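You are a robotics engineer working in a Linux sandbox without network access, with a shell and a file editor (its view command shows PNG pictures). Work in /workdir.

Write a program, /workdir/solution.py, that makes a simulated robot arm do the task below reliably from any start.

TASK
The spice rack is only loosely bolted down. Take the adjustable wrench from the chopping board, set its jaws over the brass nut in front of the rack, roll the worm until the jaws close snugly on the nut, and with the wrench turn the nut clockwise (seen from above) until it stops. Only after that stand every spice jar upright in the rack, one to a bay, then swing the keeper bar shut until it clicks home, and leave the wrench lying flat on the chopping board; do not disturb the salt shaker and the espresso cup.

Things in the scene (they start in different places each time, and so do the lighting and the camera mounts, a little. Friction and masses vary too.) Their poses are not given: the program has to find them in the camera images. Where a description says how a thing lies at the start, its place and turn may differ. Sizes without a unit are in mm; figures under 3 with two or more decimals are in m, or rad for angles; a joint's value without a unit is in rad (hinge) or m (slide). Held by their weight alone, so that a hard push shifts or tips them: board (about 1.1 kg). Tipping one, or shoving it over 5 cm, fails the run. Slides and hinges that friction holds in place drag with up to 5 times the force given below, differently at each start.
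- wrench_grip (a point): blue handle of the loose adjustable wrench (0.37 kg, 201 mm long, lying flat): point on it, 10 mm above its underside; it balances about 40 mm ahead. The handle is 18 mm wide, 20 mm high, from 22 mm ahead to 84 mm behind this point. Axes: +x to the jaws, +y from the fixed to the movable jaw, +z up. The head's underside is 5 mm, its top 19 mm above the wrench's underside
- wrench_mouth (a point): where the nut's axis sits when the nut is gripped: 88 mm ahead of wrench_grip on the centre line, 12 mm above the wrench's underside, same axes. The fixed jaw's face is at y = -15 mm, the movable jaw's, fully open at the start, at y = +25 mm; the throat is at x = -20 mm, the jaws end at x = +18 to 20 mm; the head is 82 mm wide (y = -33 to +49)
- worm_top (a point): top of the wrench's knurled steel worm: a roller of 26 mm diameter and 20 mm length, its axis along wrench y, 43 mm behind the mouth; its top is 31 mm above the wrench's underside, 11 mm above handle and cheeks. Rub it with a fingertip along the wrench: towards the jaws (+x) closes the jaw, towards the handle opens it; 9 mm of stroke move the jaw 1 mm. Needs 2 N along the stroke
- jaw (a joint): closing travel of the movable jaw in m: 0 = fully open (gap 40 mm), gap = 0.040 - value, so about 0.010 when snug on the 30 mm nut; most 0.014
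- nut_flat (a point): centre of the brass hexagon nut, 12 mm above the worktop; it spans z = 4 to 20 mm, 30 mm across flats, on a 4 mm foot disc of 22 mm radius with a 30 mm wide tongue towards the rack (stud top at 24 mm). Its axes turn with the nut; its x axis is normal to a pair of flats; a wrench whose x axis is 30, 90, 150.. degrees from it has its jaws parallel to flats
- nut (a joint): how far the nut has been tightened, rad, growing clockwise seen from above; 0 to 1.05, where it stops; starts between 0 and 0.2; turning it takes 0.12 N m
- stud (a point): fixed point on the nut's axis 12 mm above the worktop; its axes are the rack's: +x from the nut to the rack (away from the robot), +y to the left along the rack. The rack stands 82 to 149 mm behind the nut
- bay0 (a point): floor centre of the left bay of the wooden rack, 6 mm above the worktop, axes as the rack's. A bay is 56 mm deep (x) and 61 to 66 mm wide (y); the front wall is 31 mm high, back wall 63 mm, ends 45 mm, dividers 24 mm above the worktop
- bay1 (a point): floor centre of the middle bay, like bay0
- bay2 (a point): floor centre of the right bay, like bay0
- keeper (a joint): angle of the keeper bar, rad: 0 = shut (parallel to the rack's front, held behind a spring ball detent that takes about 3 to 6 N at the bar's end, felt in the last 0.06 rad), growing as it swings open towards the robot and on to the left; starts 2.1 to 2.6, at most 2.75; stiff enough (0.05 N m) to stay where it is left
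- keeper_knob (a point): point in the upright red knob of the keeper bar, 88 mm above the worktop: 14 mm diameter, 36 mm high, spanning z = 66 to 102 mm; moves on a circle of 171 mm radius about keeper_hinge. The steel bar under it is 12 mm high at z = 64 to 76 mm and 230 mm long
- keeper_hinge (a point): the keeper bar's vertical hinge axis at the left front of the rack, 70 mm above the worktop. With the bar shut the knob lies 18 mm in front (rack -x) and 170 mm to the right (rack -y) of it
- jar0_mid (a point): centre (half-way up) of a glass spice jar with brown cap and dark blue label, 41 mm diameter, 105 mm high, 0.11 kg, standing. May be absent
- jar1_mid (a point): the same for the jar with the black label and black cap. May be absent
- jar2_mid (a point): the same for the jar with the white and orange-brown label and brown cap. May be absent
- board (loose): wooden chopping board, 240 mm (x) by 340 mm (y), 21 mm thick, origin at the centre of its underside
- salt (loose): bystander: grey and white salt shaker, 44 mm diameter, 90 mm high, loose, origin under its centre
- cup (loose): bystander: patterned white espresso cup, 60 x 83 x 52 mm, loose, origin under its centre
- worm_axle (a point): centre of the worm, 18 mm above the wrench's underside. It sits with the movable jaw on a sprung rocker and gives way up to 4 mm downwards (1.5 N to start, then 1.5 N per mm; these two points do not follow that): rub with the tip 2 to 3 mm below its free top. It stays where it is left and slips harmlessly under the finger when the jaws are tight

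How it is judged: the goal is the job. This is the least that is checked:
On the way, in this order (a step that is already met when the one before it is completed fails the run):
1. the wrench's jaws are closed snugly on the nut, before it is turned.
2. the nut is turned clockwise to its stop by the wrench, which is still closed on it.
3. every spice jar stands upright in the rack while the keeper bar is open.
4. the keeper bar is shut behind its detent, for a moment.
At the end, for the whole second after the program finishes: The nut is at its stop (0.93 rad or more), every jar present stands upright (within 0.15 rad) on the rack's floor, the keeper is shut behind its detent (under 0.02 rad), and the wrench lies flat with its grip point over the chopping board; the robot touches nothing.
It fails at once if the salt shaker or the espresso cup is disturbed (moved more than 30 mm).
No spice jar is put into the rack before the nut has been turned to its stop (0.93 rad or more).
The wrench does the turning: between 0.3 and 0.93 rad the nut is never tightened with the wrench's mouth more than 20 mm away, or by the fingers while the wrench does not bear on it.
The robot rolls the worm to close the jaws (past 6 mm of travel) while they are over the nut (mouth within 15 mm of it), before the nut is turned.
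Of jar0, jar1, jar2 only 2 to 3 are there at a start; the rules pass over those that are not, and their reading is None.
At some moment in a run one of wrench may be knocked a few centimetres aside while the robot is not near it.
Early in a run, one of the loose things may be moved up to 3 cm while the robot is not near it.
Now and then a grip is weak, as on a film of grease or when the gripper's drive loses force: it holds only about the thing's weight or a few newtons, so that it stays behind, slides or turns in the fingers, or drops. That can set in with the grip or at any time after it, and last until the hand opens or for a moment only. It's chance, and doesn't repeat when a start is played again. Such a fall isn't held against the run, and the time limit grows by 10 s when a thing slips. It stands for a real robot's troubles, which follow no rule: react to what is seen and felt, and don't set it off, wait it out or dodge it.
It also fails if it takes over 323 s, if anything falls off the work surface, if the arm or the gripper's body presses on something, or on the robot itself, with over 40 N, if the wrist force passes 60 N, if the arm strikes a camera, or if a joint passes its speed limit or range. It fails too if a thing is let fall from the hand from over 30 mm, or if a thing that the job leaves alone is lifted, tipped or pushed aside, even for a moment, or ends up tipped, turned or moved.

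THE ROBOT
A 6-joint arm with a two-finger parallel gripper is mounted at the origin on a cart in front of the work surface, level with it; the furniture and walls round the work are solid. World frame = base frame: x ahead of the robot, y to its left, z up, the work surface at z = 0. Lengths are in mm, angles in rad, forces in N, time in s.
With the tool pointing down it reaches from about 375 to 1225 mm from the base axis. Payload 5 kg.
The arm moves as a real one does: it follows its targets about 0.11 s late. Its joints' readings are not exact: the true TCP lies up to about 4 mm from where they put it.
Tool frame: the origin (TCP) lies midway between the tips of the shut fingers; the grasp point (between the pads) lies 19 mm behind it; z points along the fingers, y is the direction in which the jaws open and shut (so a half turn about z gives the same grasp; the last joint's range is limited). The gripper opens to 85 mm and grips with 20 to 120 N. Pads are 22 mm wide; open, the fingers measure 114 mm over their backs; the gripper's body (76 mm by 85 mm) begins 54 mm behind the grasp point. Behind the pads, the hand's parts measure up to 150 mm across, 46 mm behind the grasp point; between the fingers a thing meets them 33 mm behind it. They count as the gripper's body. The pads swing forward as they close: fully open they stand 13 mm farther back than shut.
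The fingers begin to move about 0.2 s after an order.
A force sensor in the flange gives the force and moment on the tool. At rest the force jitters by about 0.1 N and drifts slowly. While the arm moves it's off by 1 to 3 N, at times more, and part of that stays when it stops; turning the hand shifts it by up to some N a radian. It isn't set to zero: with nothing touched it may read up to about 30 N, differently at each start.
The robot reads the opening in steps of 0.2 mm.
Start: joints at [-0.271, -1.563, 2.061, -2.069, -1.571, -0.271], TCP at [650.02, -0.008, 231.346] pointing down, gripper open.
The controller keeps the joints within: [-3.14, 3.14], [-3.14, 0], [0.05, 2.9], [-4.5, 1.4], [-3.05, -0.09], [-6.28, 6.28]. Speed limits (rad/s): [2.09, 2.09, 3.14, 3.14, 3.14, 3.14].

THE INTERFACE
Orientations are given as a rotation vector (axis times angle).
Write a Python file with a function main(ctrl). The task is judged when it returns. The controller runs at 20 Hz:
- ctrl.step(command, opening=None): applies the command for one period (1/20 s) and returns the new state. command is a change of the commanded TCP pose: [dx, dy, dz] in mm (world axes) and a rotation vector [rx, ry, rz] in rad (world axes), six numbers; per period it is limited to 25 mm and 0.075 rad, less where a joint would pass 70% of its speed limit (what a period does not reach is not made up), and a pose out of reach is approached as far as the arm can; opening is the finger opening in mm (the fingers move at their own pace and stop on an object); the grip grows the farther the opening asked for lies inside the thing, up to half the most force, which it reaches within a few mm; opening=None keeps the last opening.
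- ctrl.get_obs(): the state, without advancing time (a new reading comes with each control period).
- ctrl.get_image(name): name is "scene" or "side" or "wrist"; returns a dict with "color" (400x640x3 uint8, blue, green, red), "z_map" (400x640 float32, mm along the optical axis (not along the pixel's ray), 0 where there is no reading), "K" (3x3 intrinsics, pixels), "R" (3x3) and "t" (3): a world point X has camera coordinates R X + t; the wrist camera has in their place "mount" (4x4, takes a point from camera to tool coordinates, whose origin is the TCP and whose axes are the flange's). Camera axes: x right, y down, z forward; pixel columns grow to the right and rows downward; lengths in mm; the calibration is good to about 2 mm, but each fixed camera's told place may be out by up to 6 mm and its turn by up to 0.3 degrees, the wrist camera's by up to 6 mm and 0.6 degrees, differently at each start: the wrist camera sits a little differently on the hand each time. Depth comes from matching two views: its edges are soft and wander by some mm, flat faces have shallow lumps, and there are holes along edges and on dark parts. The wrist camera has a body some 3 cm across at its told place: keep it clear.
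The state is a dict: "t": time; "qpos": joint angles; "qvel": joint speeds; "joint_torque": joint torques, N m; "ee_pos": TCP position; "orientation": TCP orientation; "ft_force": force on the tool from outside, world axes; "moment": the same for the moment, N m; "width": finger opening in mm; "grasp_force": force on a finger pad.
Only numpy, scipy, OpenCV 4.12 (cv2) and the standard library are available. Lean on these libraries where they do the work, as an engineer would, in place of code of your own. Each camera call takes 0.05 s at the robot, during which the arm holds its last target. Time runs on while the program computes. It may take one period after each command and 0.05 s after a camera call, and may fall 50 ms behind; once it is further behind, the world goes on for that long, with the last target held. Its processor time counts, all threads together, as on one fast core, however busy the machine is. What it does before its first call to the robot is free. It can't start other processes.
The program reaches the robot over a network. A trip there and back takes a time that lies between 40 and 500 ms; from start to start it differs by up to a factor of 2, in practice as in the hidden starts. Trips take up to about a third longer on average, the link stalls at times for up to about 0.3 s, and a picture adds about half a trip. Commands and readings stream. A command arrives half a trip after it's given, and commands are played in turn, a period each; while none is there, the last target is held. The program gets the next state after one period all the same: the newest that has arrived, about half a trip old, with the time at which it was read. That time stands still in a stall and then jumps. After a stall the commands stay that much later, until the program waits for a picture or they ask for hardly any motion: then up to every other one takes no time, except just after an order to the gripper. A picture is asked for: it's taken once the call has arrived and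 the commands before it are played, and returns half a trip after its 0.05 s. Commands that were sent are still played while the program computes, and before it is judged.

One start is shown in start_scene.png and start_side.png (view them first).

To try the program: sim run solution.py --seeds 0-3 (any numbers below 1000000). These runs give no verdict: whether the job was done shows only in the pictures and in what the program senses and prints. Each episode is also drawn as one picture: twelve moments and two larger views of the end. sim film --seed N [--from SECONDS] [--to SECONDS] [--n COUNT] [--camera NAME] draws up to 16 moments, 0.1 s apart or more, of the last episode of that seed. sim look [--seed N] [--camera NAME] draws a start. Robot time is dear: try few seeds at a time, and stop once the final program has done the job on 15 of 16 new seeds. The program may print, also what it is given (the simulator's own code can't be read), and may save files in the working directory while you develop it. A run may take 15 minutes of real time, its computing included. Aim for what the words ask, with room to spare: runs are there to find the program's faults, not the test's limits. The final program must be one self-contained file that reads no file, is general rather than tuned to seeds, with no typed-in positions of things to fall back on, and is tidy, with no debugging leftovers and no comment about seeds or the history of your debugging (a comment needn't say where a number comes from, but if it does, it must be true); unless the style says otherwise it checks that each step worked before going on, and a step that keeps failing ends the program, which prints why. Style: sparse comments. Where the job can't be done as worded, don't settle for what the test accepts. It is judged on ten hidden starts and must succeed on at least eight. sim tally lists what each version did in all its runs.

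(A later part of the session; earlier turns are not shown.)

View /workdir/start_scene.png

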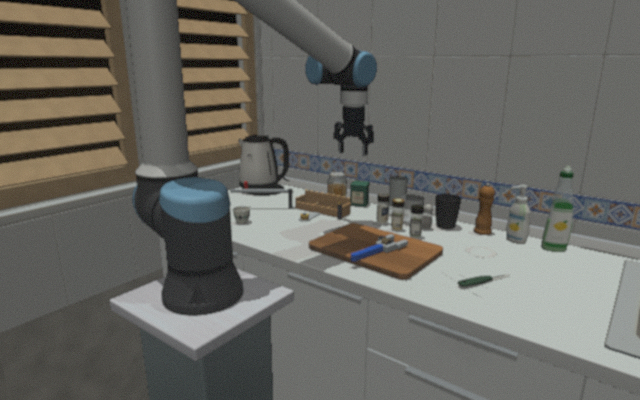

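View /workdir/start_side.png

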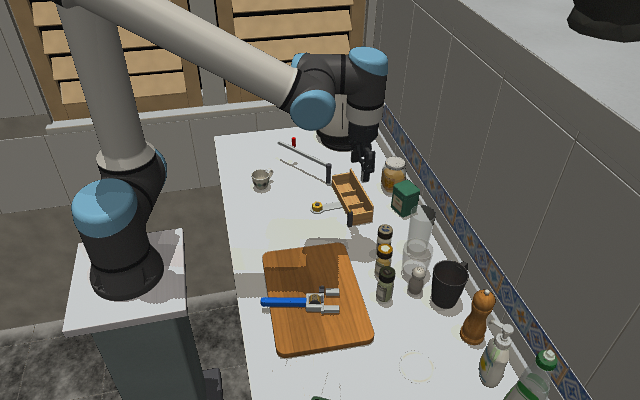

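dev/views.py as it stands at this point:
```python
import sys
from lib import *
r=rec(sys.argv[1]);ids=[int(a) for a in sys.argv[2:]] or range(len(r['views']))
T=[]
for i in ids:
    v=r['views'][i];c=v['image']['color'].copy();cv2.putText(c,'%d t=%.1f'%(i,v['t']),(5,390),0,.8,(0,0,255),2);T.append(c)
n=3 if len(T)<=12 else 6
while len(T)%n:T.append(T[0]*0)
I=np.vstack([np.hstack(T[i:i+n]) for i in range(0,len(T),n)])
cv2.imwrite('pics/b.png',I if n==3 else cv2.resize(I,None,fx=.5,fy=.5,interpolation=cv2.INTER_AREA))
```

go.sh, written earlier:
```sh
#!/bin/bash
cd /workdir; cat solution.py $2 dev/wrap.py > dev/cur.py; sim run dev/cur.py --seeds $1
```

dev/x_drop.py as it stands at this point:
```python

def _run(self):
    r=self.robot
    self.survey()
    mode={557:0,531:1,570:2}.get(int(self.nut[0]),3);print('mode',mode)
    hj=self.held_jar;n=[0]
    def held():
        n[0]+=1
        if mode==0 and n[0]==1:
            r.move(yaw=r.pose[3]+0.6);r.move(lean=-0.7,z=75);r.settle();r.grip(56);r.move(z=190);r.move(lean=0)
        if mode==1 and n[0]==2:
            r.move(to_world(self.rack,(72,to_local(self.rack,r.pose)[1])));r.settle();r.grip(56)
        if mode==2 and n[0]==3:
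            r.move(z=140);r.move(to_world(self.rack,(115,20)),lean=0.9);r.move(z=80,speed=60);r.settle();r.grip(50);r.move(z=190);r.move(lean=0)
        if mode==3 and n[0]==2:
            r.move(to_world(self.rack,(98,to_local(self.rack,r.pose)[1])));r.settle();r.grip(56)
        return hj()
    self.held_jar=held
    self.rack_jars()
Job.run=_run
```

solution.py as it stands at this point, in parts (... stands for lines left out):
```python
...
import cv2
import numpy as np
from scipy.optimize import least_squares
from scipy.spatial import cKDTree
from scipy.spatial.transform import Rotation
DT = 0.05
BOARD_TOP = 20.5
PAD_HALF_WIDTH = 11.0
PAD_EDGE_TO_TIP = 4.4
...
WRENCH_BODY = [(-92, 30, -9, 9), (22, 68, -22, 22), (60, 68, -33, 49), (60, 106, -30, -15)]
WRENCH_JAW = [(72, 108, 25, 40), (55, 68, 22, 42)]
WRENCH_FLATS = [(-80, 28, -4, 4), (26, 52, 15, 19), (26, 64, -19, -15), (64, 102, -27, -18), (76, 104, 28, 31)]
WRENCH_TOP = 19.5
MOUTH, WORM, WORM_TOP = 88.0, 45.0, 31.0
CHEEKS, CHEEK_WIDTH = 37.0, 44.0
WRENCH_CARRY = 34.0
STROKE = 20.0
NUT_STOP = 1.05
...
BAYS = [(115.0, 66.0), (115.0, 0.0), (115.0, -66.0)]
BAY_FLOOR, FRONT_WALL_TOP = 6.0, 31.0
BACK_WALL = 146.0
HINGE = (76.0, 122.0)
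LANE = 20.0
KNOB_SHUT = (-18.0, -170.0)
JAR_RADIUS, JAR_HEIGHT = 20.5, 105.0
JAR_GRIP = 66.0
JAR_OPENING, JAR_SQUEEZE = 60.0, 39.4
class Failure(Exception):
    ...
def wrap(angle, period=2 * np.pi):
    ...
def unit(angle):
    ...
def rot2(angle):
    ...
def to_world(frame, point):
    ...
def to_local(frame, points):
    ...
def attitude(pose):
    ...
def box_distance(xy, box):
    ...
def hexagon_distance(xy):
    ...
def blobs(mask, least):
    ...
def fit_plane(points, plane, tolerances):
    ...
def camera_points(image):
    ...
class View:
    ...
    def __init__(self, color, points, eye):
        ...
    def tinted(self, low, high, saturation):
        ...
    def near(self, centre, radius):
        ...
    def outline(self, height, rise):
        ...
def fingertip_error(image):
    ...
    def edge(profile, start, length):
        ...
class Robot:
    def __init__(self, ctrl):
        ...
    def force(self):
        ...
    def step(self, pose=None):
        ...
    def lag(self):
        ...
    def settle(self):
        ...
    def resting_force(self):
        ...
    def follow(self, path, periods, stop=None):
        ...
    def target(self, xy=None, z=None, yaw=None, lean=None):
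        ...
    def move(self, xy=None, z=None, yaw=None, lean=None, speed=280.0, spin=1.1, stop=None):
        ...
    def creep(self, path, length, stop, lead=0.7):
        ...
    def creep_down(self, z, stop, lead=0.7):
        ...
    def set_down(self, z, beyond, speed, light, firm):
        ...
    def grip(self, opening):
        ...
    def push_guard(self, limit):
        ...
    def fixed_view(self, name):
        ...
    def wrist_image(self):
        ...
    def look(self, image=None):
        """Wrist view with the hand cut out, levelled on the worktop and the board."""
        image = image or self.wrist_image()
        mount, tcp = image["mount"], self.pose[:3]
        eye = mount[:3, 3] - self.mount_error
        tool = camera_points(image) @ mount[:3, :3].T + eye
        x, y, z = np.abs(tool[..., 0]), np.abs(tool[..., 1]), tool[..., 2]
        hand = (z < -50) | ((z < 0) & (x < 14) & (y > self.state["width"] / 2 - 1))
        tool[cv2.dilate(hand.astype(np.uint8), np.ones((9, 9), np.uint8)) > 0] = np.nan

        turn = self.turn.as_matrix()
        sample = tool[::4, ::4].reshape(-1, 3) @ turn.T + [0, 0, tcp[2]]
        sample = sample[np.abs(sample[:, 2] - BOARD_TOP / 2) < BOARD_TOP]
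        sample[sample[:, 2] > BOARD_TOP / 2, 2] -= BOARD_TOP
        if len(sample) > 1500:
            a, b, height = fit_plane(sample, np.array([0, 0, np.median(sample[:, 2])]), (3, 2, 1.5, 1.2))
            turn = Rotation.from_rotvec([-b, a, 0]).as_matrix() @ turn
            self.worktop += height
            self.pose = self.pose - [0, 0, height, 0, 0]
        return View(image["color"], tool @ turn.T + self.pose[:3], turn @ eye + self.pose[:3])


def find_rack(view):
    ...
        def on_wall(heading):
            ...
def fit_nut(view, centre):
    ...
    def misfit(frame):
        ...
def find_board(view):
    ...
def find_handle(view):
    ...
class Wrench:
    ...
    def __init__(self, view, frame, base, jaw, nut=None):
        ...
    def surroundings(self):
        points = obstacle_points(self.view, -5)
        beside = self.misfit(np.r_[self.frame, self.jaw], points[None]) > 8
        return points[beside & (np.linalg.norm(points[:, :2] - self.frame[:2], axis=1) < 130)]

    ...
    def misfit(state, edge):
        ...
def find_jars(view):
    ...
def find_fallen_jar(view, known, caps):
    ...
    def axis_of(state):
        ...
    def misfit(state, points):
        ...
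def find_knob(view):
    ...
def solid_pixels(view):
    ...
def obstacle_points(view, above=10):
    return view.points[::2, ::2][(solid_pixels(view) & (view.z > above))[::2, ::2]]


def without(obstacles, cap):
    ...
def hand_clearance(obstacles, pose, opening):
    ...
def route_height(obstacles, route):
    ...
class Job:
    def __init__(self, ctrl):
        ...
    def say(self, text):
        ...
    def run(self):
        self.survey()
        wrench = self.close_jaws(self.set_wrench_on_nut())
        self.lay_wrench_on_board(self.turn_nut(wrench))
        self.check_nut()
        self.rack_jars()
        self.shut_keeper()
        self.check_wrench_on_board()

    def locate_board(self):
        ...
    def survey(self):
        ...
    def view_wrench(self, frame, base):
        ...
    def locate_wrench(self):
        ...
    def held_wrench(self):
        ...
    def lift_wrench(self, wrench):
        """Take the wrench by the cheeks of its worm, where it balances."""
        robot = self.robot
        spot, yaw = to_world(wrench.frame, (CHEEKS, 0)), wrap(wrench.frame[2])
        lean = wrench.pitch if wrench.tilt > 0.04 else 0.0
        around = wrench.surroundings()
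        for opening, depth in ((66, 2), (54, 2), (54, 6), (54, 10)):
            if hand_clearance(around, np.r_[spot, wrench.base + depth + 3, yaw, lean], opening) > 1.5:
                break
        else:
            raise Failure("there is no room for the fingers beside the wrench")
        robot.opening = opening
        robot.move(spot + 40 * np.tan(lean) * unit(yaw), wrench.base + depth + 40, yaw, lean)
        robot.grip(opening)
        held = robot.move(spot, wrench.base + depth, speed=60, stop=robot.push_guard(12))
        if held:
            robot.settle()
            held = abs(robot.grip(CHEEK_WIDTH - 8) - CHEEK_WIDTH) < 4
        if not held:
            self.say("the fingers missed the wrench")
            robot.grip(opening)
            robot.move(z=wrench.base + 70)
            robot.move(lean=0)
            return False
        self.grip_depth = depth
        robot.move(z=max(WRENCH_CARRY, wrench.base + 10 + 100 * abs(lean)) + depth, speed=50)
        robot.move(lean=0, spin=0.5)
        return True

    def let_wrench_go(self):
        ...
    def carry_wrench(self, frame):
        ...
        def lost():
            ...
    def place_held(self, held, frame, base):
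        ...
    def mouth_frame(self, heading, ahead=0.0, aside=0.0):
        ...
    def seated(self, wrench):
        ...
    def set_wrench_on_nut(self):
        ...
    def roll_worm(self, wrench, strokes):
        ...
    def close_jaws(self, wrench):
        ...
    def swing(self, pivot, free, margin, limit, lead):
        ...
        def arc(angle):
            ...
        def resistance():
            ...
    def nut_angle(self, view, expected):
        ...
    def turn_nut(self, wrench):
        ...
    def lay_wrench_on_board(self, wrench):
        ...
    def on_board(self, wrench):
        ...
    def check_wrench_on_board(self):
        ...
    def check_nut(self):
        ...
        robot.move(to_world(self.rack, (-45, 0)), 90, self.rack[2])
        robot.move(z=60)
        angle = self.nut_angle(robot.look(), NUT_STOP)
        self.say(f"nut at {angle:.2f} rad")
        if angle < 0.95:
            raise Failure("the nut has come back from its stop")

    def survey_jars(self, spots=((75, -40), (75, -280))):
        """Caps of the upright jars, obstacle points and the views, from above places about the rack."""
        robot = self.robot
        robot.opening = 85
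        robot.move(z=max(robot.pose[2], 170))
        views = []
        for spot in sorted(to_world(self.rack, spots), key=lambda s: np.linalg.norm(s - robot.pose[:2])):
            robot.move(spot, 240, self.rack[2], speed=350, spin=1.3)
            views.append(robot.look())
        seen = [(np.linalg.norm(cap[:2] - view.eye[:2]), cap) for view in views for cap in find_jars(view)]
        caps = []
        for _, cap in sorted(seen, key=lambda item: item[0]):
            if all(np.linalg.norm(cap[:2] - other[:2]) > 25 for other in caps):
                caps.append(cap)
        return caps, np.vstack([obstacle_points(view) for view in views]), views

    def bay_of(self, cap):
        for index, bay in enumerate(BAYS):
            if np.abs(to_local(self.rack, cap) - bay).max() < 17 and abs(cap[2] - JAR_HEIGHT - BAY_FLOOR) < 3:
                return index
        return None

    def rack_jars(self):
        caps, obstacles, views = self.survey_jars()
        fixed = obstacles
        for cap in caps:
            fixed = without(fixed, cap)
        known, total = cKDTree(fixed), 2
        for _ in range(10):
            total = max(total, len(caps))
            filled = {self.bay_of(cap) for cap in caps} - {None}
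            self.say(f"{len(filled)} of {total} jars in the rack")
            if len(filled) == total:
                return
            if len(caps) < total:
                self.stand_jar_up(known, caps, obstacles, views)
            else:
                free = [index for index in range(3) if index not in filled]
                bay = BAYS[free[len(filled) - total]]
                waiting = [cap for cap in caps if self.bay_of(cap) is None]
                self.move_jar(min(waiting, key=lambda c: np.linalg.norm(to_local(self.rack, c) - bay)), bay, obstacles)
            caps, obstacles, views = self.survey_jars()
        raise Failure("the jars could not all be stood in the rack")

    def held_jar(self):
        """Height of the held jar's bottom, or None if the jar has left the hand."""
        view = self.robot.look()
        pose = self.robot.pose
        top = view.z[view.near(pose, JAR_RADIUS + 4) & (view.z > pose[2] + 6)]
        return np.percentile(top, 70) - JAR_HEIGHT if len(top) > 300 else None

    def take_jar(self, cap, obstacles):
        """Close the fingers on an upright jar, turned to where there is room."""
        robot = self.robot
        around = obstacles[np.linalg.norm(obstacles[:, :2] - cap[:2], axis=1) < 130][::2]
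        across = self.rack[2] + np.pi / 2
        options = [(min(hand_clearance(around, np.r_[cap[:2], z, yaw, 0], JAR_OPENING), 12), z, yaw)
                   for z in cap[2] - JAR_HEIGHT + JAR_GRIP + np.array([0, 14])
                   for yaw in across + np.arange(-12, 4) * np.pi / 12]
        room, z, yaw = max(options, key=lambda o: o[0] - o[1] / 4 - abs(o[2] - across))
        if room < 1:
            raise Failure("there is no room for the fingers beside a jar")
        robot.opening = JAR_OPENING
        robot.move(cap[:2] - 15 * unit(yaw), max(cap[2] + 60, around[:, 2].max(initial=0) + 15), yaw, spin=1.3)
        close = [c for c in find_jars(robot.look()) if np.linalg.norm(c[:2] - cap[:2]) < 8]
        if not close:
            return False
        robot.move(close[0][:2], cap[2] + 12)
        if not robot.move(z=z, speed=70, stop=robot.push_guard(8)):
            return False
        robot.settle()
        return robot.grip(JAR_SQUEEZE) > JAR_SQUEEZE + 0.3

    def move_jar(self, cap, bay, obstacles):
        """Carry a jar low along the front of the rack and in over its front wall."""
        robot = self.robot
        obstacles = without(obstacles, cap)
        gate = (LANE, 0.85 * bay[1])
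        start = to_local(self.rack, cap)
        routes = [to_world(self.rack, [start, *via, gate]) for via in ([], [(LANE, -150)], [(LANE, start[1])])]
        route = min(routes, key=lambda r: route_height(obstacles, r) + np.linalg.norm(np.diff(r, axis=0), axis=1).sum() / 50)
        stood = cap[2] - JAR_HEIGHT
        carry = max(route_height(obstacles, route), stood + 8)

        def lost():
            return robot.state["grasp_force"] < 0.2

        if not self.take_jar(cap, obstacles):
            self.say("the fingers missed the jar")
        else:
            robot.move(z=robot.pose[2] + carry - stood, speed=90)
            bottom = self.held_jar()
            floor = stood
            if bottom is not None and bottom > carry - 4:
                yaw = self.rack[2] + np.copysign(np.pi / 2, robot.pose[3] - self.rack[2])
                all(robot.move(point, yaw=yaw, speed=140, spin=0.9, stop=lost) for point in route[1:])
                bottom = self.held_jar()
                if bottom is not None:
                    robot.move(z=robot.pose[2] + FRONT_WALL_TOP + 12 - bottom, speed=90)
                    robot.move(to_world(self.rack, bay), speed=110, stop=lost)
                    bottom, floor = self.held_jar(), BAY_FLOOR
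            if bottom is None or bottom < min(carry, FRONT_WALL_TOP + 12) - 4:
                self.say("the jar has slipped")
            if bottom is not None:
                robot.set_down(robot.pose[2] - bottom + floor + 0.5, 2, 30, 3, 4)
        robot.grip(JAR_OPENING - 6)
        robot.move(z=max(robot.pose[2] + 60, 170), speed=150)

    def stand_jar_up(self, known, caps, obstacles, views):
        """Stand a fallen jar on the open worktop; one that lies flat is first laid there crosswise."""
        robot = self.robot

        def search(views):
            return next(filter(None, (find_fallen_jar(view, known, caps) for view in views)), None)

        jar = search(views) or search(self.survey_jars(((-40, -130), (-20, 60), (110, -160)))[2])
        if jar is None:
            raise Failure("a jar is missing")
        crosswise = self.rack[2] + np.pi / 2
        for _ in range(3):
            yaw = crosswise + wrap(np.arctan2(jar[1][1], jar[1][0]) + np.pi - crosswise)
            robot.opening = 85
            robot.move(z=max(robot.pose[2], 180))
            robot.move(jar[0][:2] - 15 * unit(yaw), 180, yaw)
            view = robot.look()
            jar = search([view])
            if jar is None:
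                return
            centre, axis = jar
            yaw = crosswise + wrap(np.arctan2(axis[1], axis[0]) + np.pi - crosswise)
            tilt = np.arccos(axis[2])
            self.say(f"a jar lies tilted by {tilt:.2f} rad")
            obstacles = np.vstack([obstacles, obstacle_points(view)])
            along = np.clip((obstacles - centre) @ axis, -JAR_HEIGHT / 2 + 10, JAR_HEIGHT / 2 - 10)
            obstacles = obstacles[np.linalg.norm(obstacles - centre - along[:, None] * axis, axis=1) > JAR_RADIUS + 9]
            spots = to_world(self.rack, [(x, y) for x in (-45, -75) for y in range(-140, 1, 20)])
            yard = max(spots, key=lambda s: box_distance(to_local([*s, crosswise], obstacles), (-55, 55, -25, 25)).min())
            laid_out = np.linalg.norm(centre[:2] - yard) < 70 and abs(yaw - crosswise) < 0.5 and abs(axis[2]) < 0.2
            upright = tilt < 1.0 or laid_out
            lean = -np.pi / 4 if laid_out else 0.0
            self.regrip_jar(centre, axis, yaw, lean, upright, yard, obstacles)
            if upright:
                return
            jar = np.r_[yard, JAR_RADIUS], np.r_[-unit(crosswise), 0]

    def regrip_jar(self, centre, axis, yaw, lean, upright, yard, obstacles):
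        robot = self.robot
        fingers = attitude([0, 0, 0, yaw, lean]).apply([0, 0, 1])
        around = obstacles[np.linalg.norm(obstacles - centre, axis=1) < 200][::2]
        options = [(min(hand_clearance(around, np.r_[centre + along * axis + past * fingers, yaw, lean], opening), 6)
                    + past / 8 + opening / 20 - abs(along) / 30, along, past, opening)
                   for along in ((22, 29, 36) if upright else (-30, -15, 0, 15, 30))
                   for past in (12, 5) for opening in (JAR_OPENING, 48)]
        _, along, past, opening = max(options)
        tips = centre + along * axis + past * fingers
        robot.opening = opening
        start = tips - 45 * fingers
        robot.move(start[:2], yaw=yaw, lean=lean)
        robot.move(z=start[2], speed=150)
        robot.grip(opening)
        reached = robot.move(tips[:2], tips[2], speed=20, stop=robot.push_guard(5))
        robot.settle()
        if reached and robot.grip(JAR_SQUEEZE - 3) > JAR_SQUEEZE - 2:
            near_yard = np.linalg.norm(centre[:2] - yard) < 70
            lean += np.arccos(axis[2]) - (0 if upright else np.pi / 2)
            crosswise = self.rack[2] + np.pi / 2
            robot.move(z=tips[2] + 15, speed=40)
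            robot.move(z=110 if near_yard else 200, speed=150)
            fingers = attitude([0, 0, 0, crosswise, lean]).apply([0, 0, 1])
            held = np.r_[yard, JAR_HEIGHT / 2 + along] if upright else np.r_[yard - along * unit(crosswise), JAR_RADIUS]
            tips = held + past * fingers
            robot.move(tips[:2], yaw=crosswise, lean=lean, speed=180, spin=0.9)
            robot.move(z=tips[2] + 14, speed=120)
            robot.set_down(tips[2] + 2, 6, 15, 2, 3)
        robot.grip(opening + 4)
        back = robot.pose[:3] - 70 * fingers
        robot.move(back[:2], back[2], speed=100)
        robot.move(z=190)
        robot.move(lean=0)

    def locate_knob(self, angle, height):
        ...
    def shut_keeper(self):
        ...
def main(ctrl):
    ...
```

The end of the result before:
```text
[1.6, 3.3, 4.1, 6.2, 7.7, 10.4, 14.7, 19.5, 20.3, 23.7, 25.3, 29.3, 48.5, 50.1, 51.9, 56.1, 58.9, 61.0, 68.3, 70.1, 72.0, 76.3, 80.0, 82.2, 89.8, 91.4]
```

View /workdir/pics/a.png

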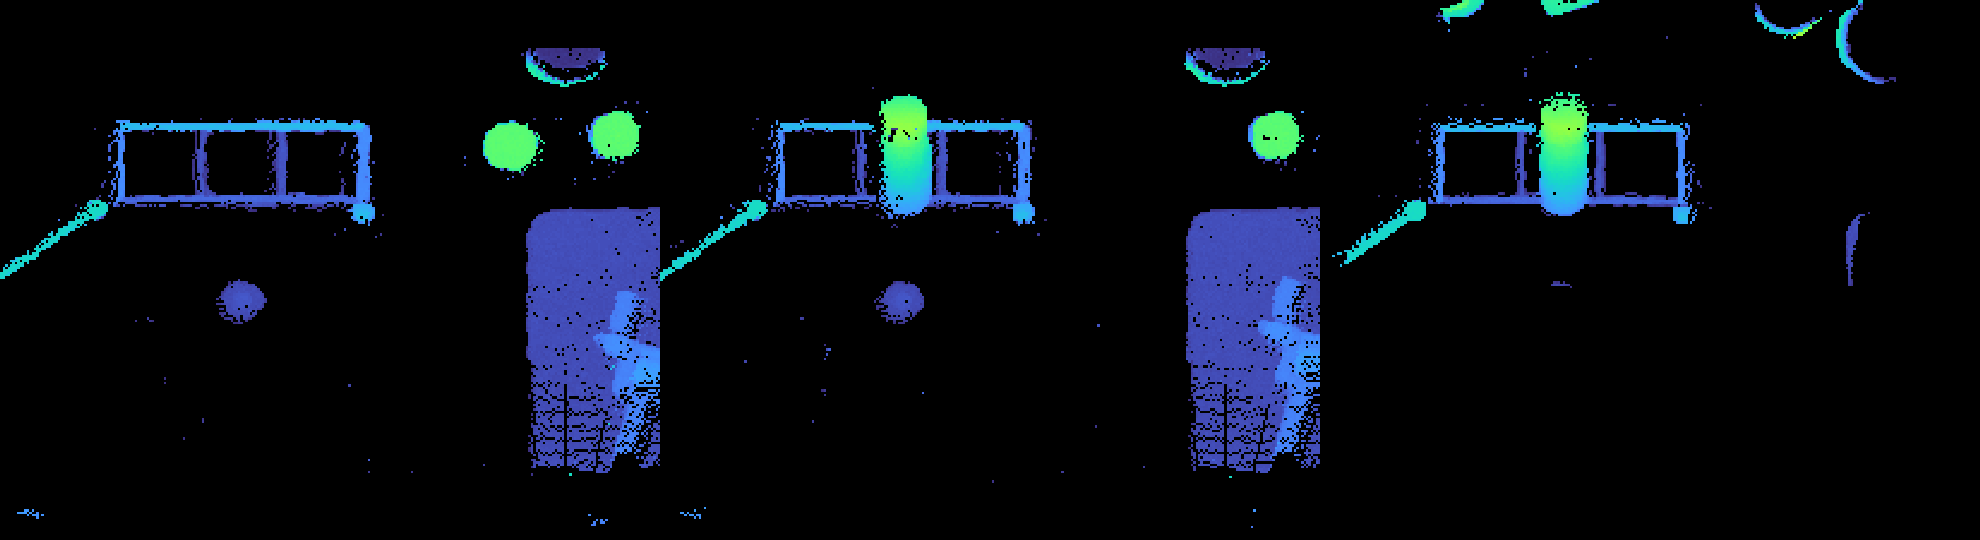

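```bash
cd /workdir; python3 - <<'E'
s=open('solution.py').read()
def rep(a,b):
    global s
    assert s.count(a)==1,(s.count(a),a);s=s.replace(a,b)
def sec(a,b,new):
    global s
    i=s.index(a);j=s.index(b,i);s=s[:i]+new+s[j:]
rep("np.ones((9, 9), np.uint8)) > 0] = np.nan","np.ones((13, 13), np.uint8)) > 0] = np.nan")
rep('''    return view.points[::2, ::2][(solid_pixels(view) & (view.z > above))[::2, ::2]]
''','''    points = view.points[::2, ::2][(solid_pixels(view) & (view.z > above))[::2, ::2]]
    if len(points) < 6:
        return points[:0]
    return points[cKDTree(points).query(points, [6], distance_upper_bound=6)[0][:, 0] < 6]
''')
rep('''        points = obstacle_points(self.view, -5)
        beside = self.misfit(np.r_[self.frame, self.jaw], points[None]) > 8
        return points[beside & (np.linalg.norm(points[:, :2] - self.frame[:2], axis=1) < 130)]
''','''        points = obstacle_points(self.view, self.base + 2)
        return points[self.misfit(np.r_[self.frame, self.jaw], points[None]) > 8]
''')
sec("    def take_jar","    def move_jar",'''    def take_jar(self, cap, obstacles):
        """Close the fingers on an upright jar, turned to where there is room."""
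        robot = self.robot
        across = self.rack[2] + np.pi / 2
        robot.opening = JAR_OPENING
        robot.move(cap[:2] - 25 * unit(across), cap[2] + 80, across, spin=1.3)
        view = robot.look()
        cap = next((c for c in find_jars(view) if np.linalg.norm(c[:2] - cap[:2]) < 10), None)
        if cap is None:
            return False
        around = without(np.vstack([obstacles, obstacle_points(view, 40)]), cap)
        around = around[np.linalg.norm(around[:, :2] - cap[:2], axis=1) < 130][::2]
        options = [(min(hand_clearance(around, np.r_[cap[:2], z, yaw, 0], JAR_OPENING), 12), z, yaw)
                   for z in cap[2] - JAR_HEIGHT + JAR_GRIP + np.array([0, 14])
                   for yaw in across + np.arange(-12, 4) * np.pi / 12]
        room, z, yaw = max(options, key=lambda o: o[0] - o[1] / 4 - abs(o[2] - across))
        if room < 1:
            raise Failure("there is no room for the fingers beside a jar")
        robot.move(cap[:2], yaw=yaw)
        robot.move(z=cap[2] + 10)
        if not robot.move(z=z, speed=70, stop=robot.push_guard(8)):
            return False
        robot.settle()
        return robot.grip(JAR_SQUEEZE) > JAR_SQUEEZE + 0.3

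''')
rep('''            obstacles = obstacles[np.linalg.norm(obstacles - centre - along[:, None] * axis, axis=1) > JAR_RADIUS + 9]
''','''            apart = np.linalg.norm(obstacles - centre - along[:, None] * axis, axis=1) > JAR_RADIUS + 12
            obstacles = np.vstack([obstacles[apart], known.data])
''')
rep("(-55, 55, -25, 25)).min())","(-55, 55, -45, 45)).min())")
rep("for x in (-45, -75) for y","for x in (-40, -60, -80) for y")
sec("        options = [(min(hand_clearance(around, np.r_[centre +","        tips = centre + along",'''        options = [(min(hand_clearance(around, np.r_[centre + along * axis + past * fingers, yaw, lean], opening), 6),
                    along, past, opening)
                   for along in ((22, 29, 36) if upright else (-36, -18, 0, 18, 36))
                   for past in (12, 5) for opening in (JAR_OPENING, 48)]
        room, along, past, opening = max(options, key=lambda o: o[0] - abs(o[1]) / 30 + o[2] / 8 + o[3] / 20)
        if room < 1.5:
            raise Failure("there is no room for the fingers beside a fallen jar")
''')
rep("robot.grip(opening + 4)","robot.grip(opening)")
open('solution.py','w').write(s)
s=open('dev/x_drop.py').read()
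s=s.replace("r.move(yaw=r.pose[3]+0.6);r.move(lean=-0.7,z=75)","r.move(r.pose[:2]+[-10,0],yaw=0.3);r.move(lean=-0.7,z=75)")
s=s.replace("r.move(z=140);r.move(to_world(self.rack,(115,20)),lean=0.9);r.move(z=80,speed=60);r.settle();r.grip(50);r.move(z=190);r.move(lean=0)","r.move(to_world(self.rack,(10,-12)));r.settle();r.grip(56)").replace("mode==2 and n[0]==3","mode==2 and n[0]==2")
s=s.replace("    self.rack_jars()","    mj=self.move_jar;c=[0]\n    def mj2(*a):\n        c[0]+=1\n        if c[0]==3: raise Failure('enough')\n        mj(*a)\n    self.move_jar=mj2\n    self.rack_jars()")
open('dev/x_drop.py','w').write(s)
E
time dev/go.sh 2-4 dev/x_drop.py
```

```text
seed 2: ran (85.76 s, 0.52 s of it while the program computed)
  peaks (forces smoothed over 0.04 s; joint_speed as a share of its limit): {'wrist_N': 16.52, 'joint_speed': 0.48}
  printed:
       3.8 s  nut at [557.6 124.2], tightened 0.14 rad
    mode 0
       7.3 s  0 of 2 jars in the rack
      19.6 s  the jar has slipped
      23.6 s  0 of 2 jars in the rack
      25.2 s  a jar lies tilted by 1.58 rad
      43.5 s  a jar lies tilted by 1.57 rad
      64.0 s  0 of 2 jars in the rack
      84.0 s  1 of 2 jars in the rack
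      84.0 s  stopped: enough
    /workdir/data/r_20949994.pkl
seed 3: ran (94.09 s, 0.71 s of it while the program computed)
  peaks (forces smoothed over 0.04 s; joint_speed as a share of its limit): {'wrist_N': 18.23, 'joint_speed': 0.41}
  printed:
       4.3 s  nut at [531.7 116.6], tightened 0.16 rad
    mode 1
       8.2 s  0 of 2 jars in the rack
      21.5 s  the jar has slipped
      26.8 s  0 of 2 jars in the rack
      30.7 s  a jar lies tilted by 1.59 rad
      49.3 s  a jar lies tilted by 1.58 rad
      70.5 s  0 of 2 jars in the rack
      92.2 s  1 of 2 jars in the rack
      92.2 s  stopped: enough
    /workdir/data/r_20955208.pkl
seed 4: ran (227.67 s, 2.55 s of it while the program computed)
  peaks (forces smoothed over 0.04 s; joint_speed as a share of its limit): {'wrist_N': 22.13, 'joint_speed': 0.44}
  printed:
       4.2 s  nut at [570.4 141.2], tightened 0.19 rad
    mode 2
       8.0 s  0 of 3 jars in the rack
      19.9 s  the jar has slipped
      25.0 s  0 of 3 jars in the rack
      27.1 s  a jar lies tilted by 1.58 rad
      43.4 s  a jar lies tilted by 1.57 rad
      64.1 s  0 of 3 jars in the rack
      66.3 s  a jar lies tilted by 0.01 rad
      84.6 s  0 of 3 jars in the rack
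      86.6 s  a jar lies tilted by 0.02 rad
     104.8 s  0 of 3 jars in the rack
     106.8 s  a jar lies tilted by 0.02 rad
     124.5 s  0 of 3 jars in the rack
     126.5 s  a jar lies tilted by 0.01 rad
     144.1 s  0 of 3 jars in the rack
     146.1 s  a jar lies tilted by 0.02 rad
     164.1 s  0 of 3 jars in the rack
     166.1 s  a jar lies tilted by 0.02 rad
     184.2 s  0 of 3 jars in the rack
     186.1 s  a jar lies tilted by 0.02 rad
     205.2 s  0 of 3 jars in the rack
     207.2 s  a jar lies tilted by 0.02 rad
     225.5 s  stopped: the jars could not all be stood in the rack
    /workdir/data/r_21151236.pkl
seed 2 drawn, picture: /workdir/pics/film_18_2.png
seed 3 drawn, picture: /workdir/pics/film_18_3.png
seed 4 drawn, picture: /workdir/pics/film_18_4.png
3 run

real	6m18.464s
user	0m0.053s
sys	0m0.009s
```

```bash
cd /workdir; python3 - <<'E'
s=open('solution.py').read()
def rep(a,b):
    global s
    assert s.count(a)==1,(s.count(a),a);s=s.replace(a,b)
def sec(a,b,new):
    global s
    i=s.index(a);j=s.index(b,i);s=s[:i]+new+s[j:]
sec("    def survey_jars","    def bay_of",'''    def survey_jars(self, expected):
        """Caps of the upright jars, obstacle points and the views; looks farther afield if a jar is short."""
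        robot = self.robot
        robot.opening = 85
        robot.move(z=max(robot.pose[2], 170))
        usual = sorted(to_world(self.rack, [(85, -40), (85, -280)]), key=lambda s: np.linalg.norm(s - robot.pose[:2]))
        views, seen = [], []
        for spot in [*usual, *to_world(self.rack, [(-70, -110), (-50, 40), (100, -160)])]:
            robot.move(spot, 240, self.rack[2], speed=350, spin=1.3)
            views.append(robot.look())
            seen += [(np.linalg.norm(cap[:2] - views[-1].eye[:2]), cap) for cap in find_jars(views[-1])]
            caps = []
            for _, cap in sorted(seen, key=lambda item: item[0]):
                if all(np.linalg.norm(cap[:2] - other[:2]) > 25 for other in caps):
                    caps.append(cap)
            if len(views) >= len(usual) and len(caps) >= expected:
                break
        return caps, np.vstack([obstacle_points(view) for view in views]), views

''')
rep('''        caps, obstacles, views = self.survey_jars()
        fixed''','''        total = 2
        caps, obstacles, views = self.survey_jars(total)
        fixed''')
rep("known, total = cKDTree(fixed), 2","known = cKDTree(fixed)")
rep("views = self.survey_jars()","views = self.survey_jars(total)")
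rep("jar = search(views) or search(self.survey_jars(((-40, -130), (-20, 60), (110, -160)))[2])","jar = search(views)")
open('solution.py','w').write(s)
E
cat > dev/x_wdrop.py <<'E'

def _run(self):
    r=self.robot
    self.survey()
    mode={557:0,531:1,570:2}.get(int(self.nut[0]),3);print('mode',mode)
    hw=self.held_wrench;n=[0]
    def held():
        n[0]+=1
        if mode==0 and n[0]==1:
            r.move([r.pose[0],self.board[1]+165],yaw=1.1);r.settle();r.grip(54)
        if mode==1 and n[0]==2:
            r.move(r.pose[:2]+[6,-22]);r.settle();r.grip(54)
        if mode==2 and n[0]==1:
            r.move([r.pose[0],self.board[1]+200],yaw=0.5);r.settle();r.grip(54)
        if mode==3 and n[0]==2:
            r.move(r.pose[:2]+[25,10]);r.settle();r.grip(54)
        return hw()
    self.held_wrench=held
    w=self.set_wrench_on_nut()
Job.run=_run
E
python3 dev/views.py data/r_20955208.pkl 9 10 11 12 13 14 15 16 17 18 19 20; time dev/go.sh 2-5 dev/x_wdrop.py
```

View /workdir/pics/b.png

```text
seed 2: ran (39.63 s, 0.36 s of it while the program computed)
  peaks (forces smoothed over 0.04 s; joint_speed as a share of its limit): {'wrist_N': 11.85, 'joint_speed': 0.34}
  printed:
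       3.9 s  nut at [557.5 124.2], tightened 0.14 rad
    mode 0
          W 4 True [ 4.30132e+02 -2.42230e+02 -4.05000e-01] d [0.3 0.2] jaw 0.4 base 21.2 tilt 0.007 match 0.92 [-115.5  386.9]
          W 5 False [ 442.108 -144.855    1.337] d [-4.9  3.4] jaw 0.0 base 34.2 tilt 0.000 match 0.76 
      14.8 s  the wrench has slipped
          W 7 True [449.999 -94.111   1.014] d [-1.7  0.1] jaw 0.5 base 9.2 tilt 0.215 match 0.82 [154.1  24.2]
          W 8 True [448.49 -95.43   1.01] d [-1.9  0.6] jaw 0.1 base 39.4 tilt 0.008 match 0.87 
          W 9 True [4.72536e+02 9.32680e+01 2.91000e-01] d [-1.8  0.1] jaw 0.3 base 39.3 tilt 0.012 match 0.88 
          W 10 True [4.74996e+02 9.85250e+01 3.01000e-01] d [ 1.6 -0.6] jaw 0.6 base 0.1 tilt 0.009 match 0.92 [-1.6 -0. ]
      37.8 s  the jaws are over the nut
      37.8 s  done
    /workdir/data/r_21248820.pkl
seed 3: ran (99.99 s, 0.44 s of it while the program computed)
  peaks (forces smoothed over 0.04 s; joint_speed as a share of its limit): {'wrist_N': 12.09, 'joint_speed': 0.51}
  printed:
       4.2 s  nut at [531.7 116.6], tightened 0.16 rad
    mode 1
          W 4 True [ 509.843 -215.304    1.268] d [ 0.5 -0.3] jaw 0.2 base 21.2 tilt 0.010 match 0.92 [235.3  78.2]
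          W 5 True [ 508.807 -215.156    1.264] d [-0.2  1. ] jaw 0.4 base 33.4 tilt 0.015 match 0.87 
          W none 6
      18.8 s  the wrench has slipped
          W 8 True [462.108  47.07    0.501] d [ 0.9 -0.6] jaw 1.4 base 6.4 tilt 0.290 match 0.96 [ 6.4 27.6]
          W 9 True [462.287  47.195   0.504] d [0.2 0. ] jaw 1.9 base 33.1 tilt 0.274 match 0.82 
      34.5 s  the wrench has slipped
          W 11 True [462.588  46.652   0.5  ] d [ 0.9 -0.8] jaw 3.4 base 6.4 tilt 0.292 match 0.97 [ 6.2 28.3]
          W 12 True [462.98   46.68    0.507] d [ 0.4 -0.2] jaw 4.4 base 33.1 tilt 0.275 match 0.80 
      52.2 s  the wrench has slipped
          W 14 True [463.143  46.065   0.503] d [ 0.9 -0.9] jaw 3.6 base 6.4 tilt 0.290 match 0.94 [ 6.  28.8]
          W 15 True [463.597  46.11    0.509] d [ 0.4 -0.2] jaw 1.6 base 33.1 tilt 0.273 match 0.81 
      69.9 s  the wrench has slipped
          W 17 True [463.562  45.644   0.511] d [ 0.6 -0.7] jaw 4.8 base 6.5 tilt 0.290 match 0.92 [ 6.1 28.6]
          W 18 True [463.814  46.065   0.506] d [0.4 0.2] jaw 0.2 base 34.7 tilt 0.171 match 0.80 
      87.9 s  the wrench has slipped
      98.4 s  stopped: the wrench could not be set over the nut
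    /workdir/data/r_21340920.pkl
seed 4: ran (43.27 s, 0.61 s of it while the program computed)
  peaks (forces smoothed over 0.04 s; joint_speed as a share of its limit): {'wrist_N': 14.8, 'joint_speed': 0.47}
  printed:
       4.2 s  nut at [570.4 141.2], tightened 0.19 rad
    mode 2
          W 4 True [ 453.457 -209.54     0.989] d [ 0.5 -0.4] jaw 0.1 base 21.3 tilt 0.010 match 0.92 [269.3  95.1]
          W none 5
      14.6 s  the wrench has slipped
          W 8 True [ 4.33148e+02 -4.25200e+00  1.30000e-01] d [ 0.9 -0.3] jaw -0.6 base 0.2 tilt 0.010 match 0.88 [ 67.  126.4]
          W 9 True [ 4.33028e+02 -4.57000e+00  1.34000e-01] d [-0.2 -0.3] jaw -0.2 base 33.5 tilt 0.017 match 0.83 
          W 10 True [4.85745e+02 1.14424e+02 2.50000e-01] d [-0.2 -0. ] jaw -0.4 base 33.3 tilt 0.017 match 0.86 
          W 11 True [4.86679e+02 1.19195e+02 2.54000e-01] d [ 1.4 -0.6] jaw 0.0 base 0.2 tilt 0.008 match 0.90 [-1.4  0.3]
      41.4 s  the jaws are over the nut
      41.4 s  done
    /workdir/data/r_21253309.pkl
seed 5: ran (49.02 s, 0.38 s of it while the program computed)
  peaks (forces smoothed over 0.04 s; joint_speed as a share of its limit): {'wrist_N': 12.48, 'joint_speed': 0.39}
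  printed:
       4.0 s  nut at [563.6 109.7], tightened 0.18 rad
    mode 3
          W 4 True [ 4.42570e+02 -2.12416e+02 -3.34000e-01] d [0.  0.2] jaw 0.7 base 21.1 tilt 0.006 match 0.90 [-79.4 344. ]
          W 5 True [ 4.42568e+02 -2.12434e+02 -3.25000e-01] d [ 0. -0.] jaw 0.8 base 33.6 tilt 0.014 match 0.87 
          W 6 True [4.98469e+02 8.76140e+01 3.10000e-01] d [-7.1  0.7] jaw 0.6 base 16.9 tilt 0.128 match 0.94 
      17.9 s  the wrench has slipped
          W 9 True [4.97932e+02 8.69860e+01 3.15000e-01] d [ 0.4 -0.1] jaw 0.6 base 16.7 tilt 0.134 match 0.94 [-18.5   1.2]
          W 10 True [5.0012e+02 8.7202e+01 3.2200e-01] d [ 2.1 -0.5] jaw 0.1 base 39.1 tilt 0.010 match 0.85 
          W 11 True [4.82621e+02 7.91820e+01 3.02000e-01] d [ 2.1 -0.5] jaw 0.3 base 39.1 tilt 0.011 match 0.86 
          W 12 True [4.80729e+02 8.42660e+01 2.94000e-01] d [ 1.3 -0.1] jaw 0.5 base 0.1 tilt 0.008 match 0.91 [-1.3  0.3]
      47.2 s  the jaws are over the nut
      47.2 s  done
    /workdir/data/r_21259530.pkl
seed 2 drawn, picture: /workdir/pics/film_22_2.png
seed 3 drawn, picture: /workdir/pics/film_22_3.png
seed 4 drawn, picture: /workdir/pics/film_22_4.png
seed 5 drawn, picture: /workdir/pics/film_22_5.png
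4 run
Traceback (most recent call last):
  File "/workdir/dev/views.py", line 6, in <module>
    v=r['views'][i];c=v['image']['color'].copy();cv2.putText(c,'%d t=%.1f'%(i,v['t']),(5,390),0,.8,(0,0,255),2);T.append(c)
      ~~~~~~~~~~^^^
IndexError: list index out of range

real	2m46.528s
user	0m0.039s
sys	0m0.008s
```

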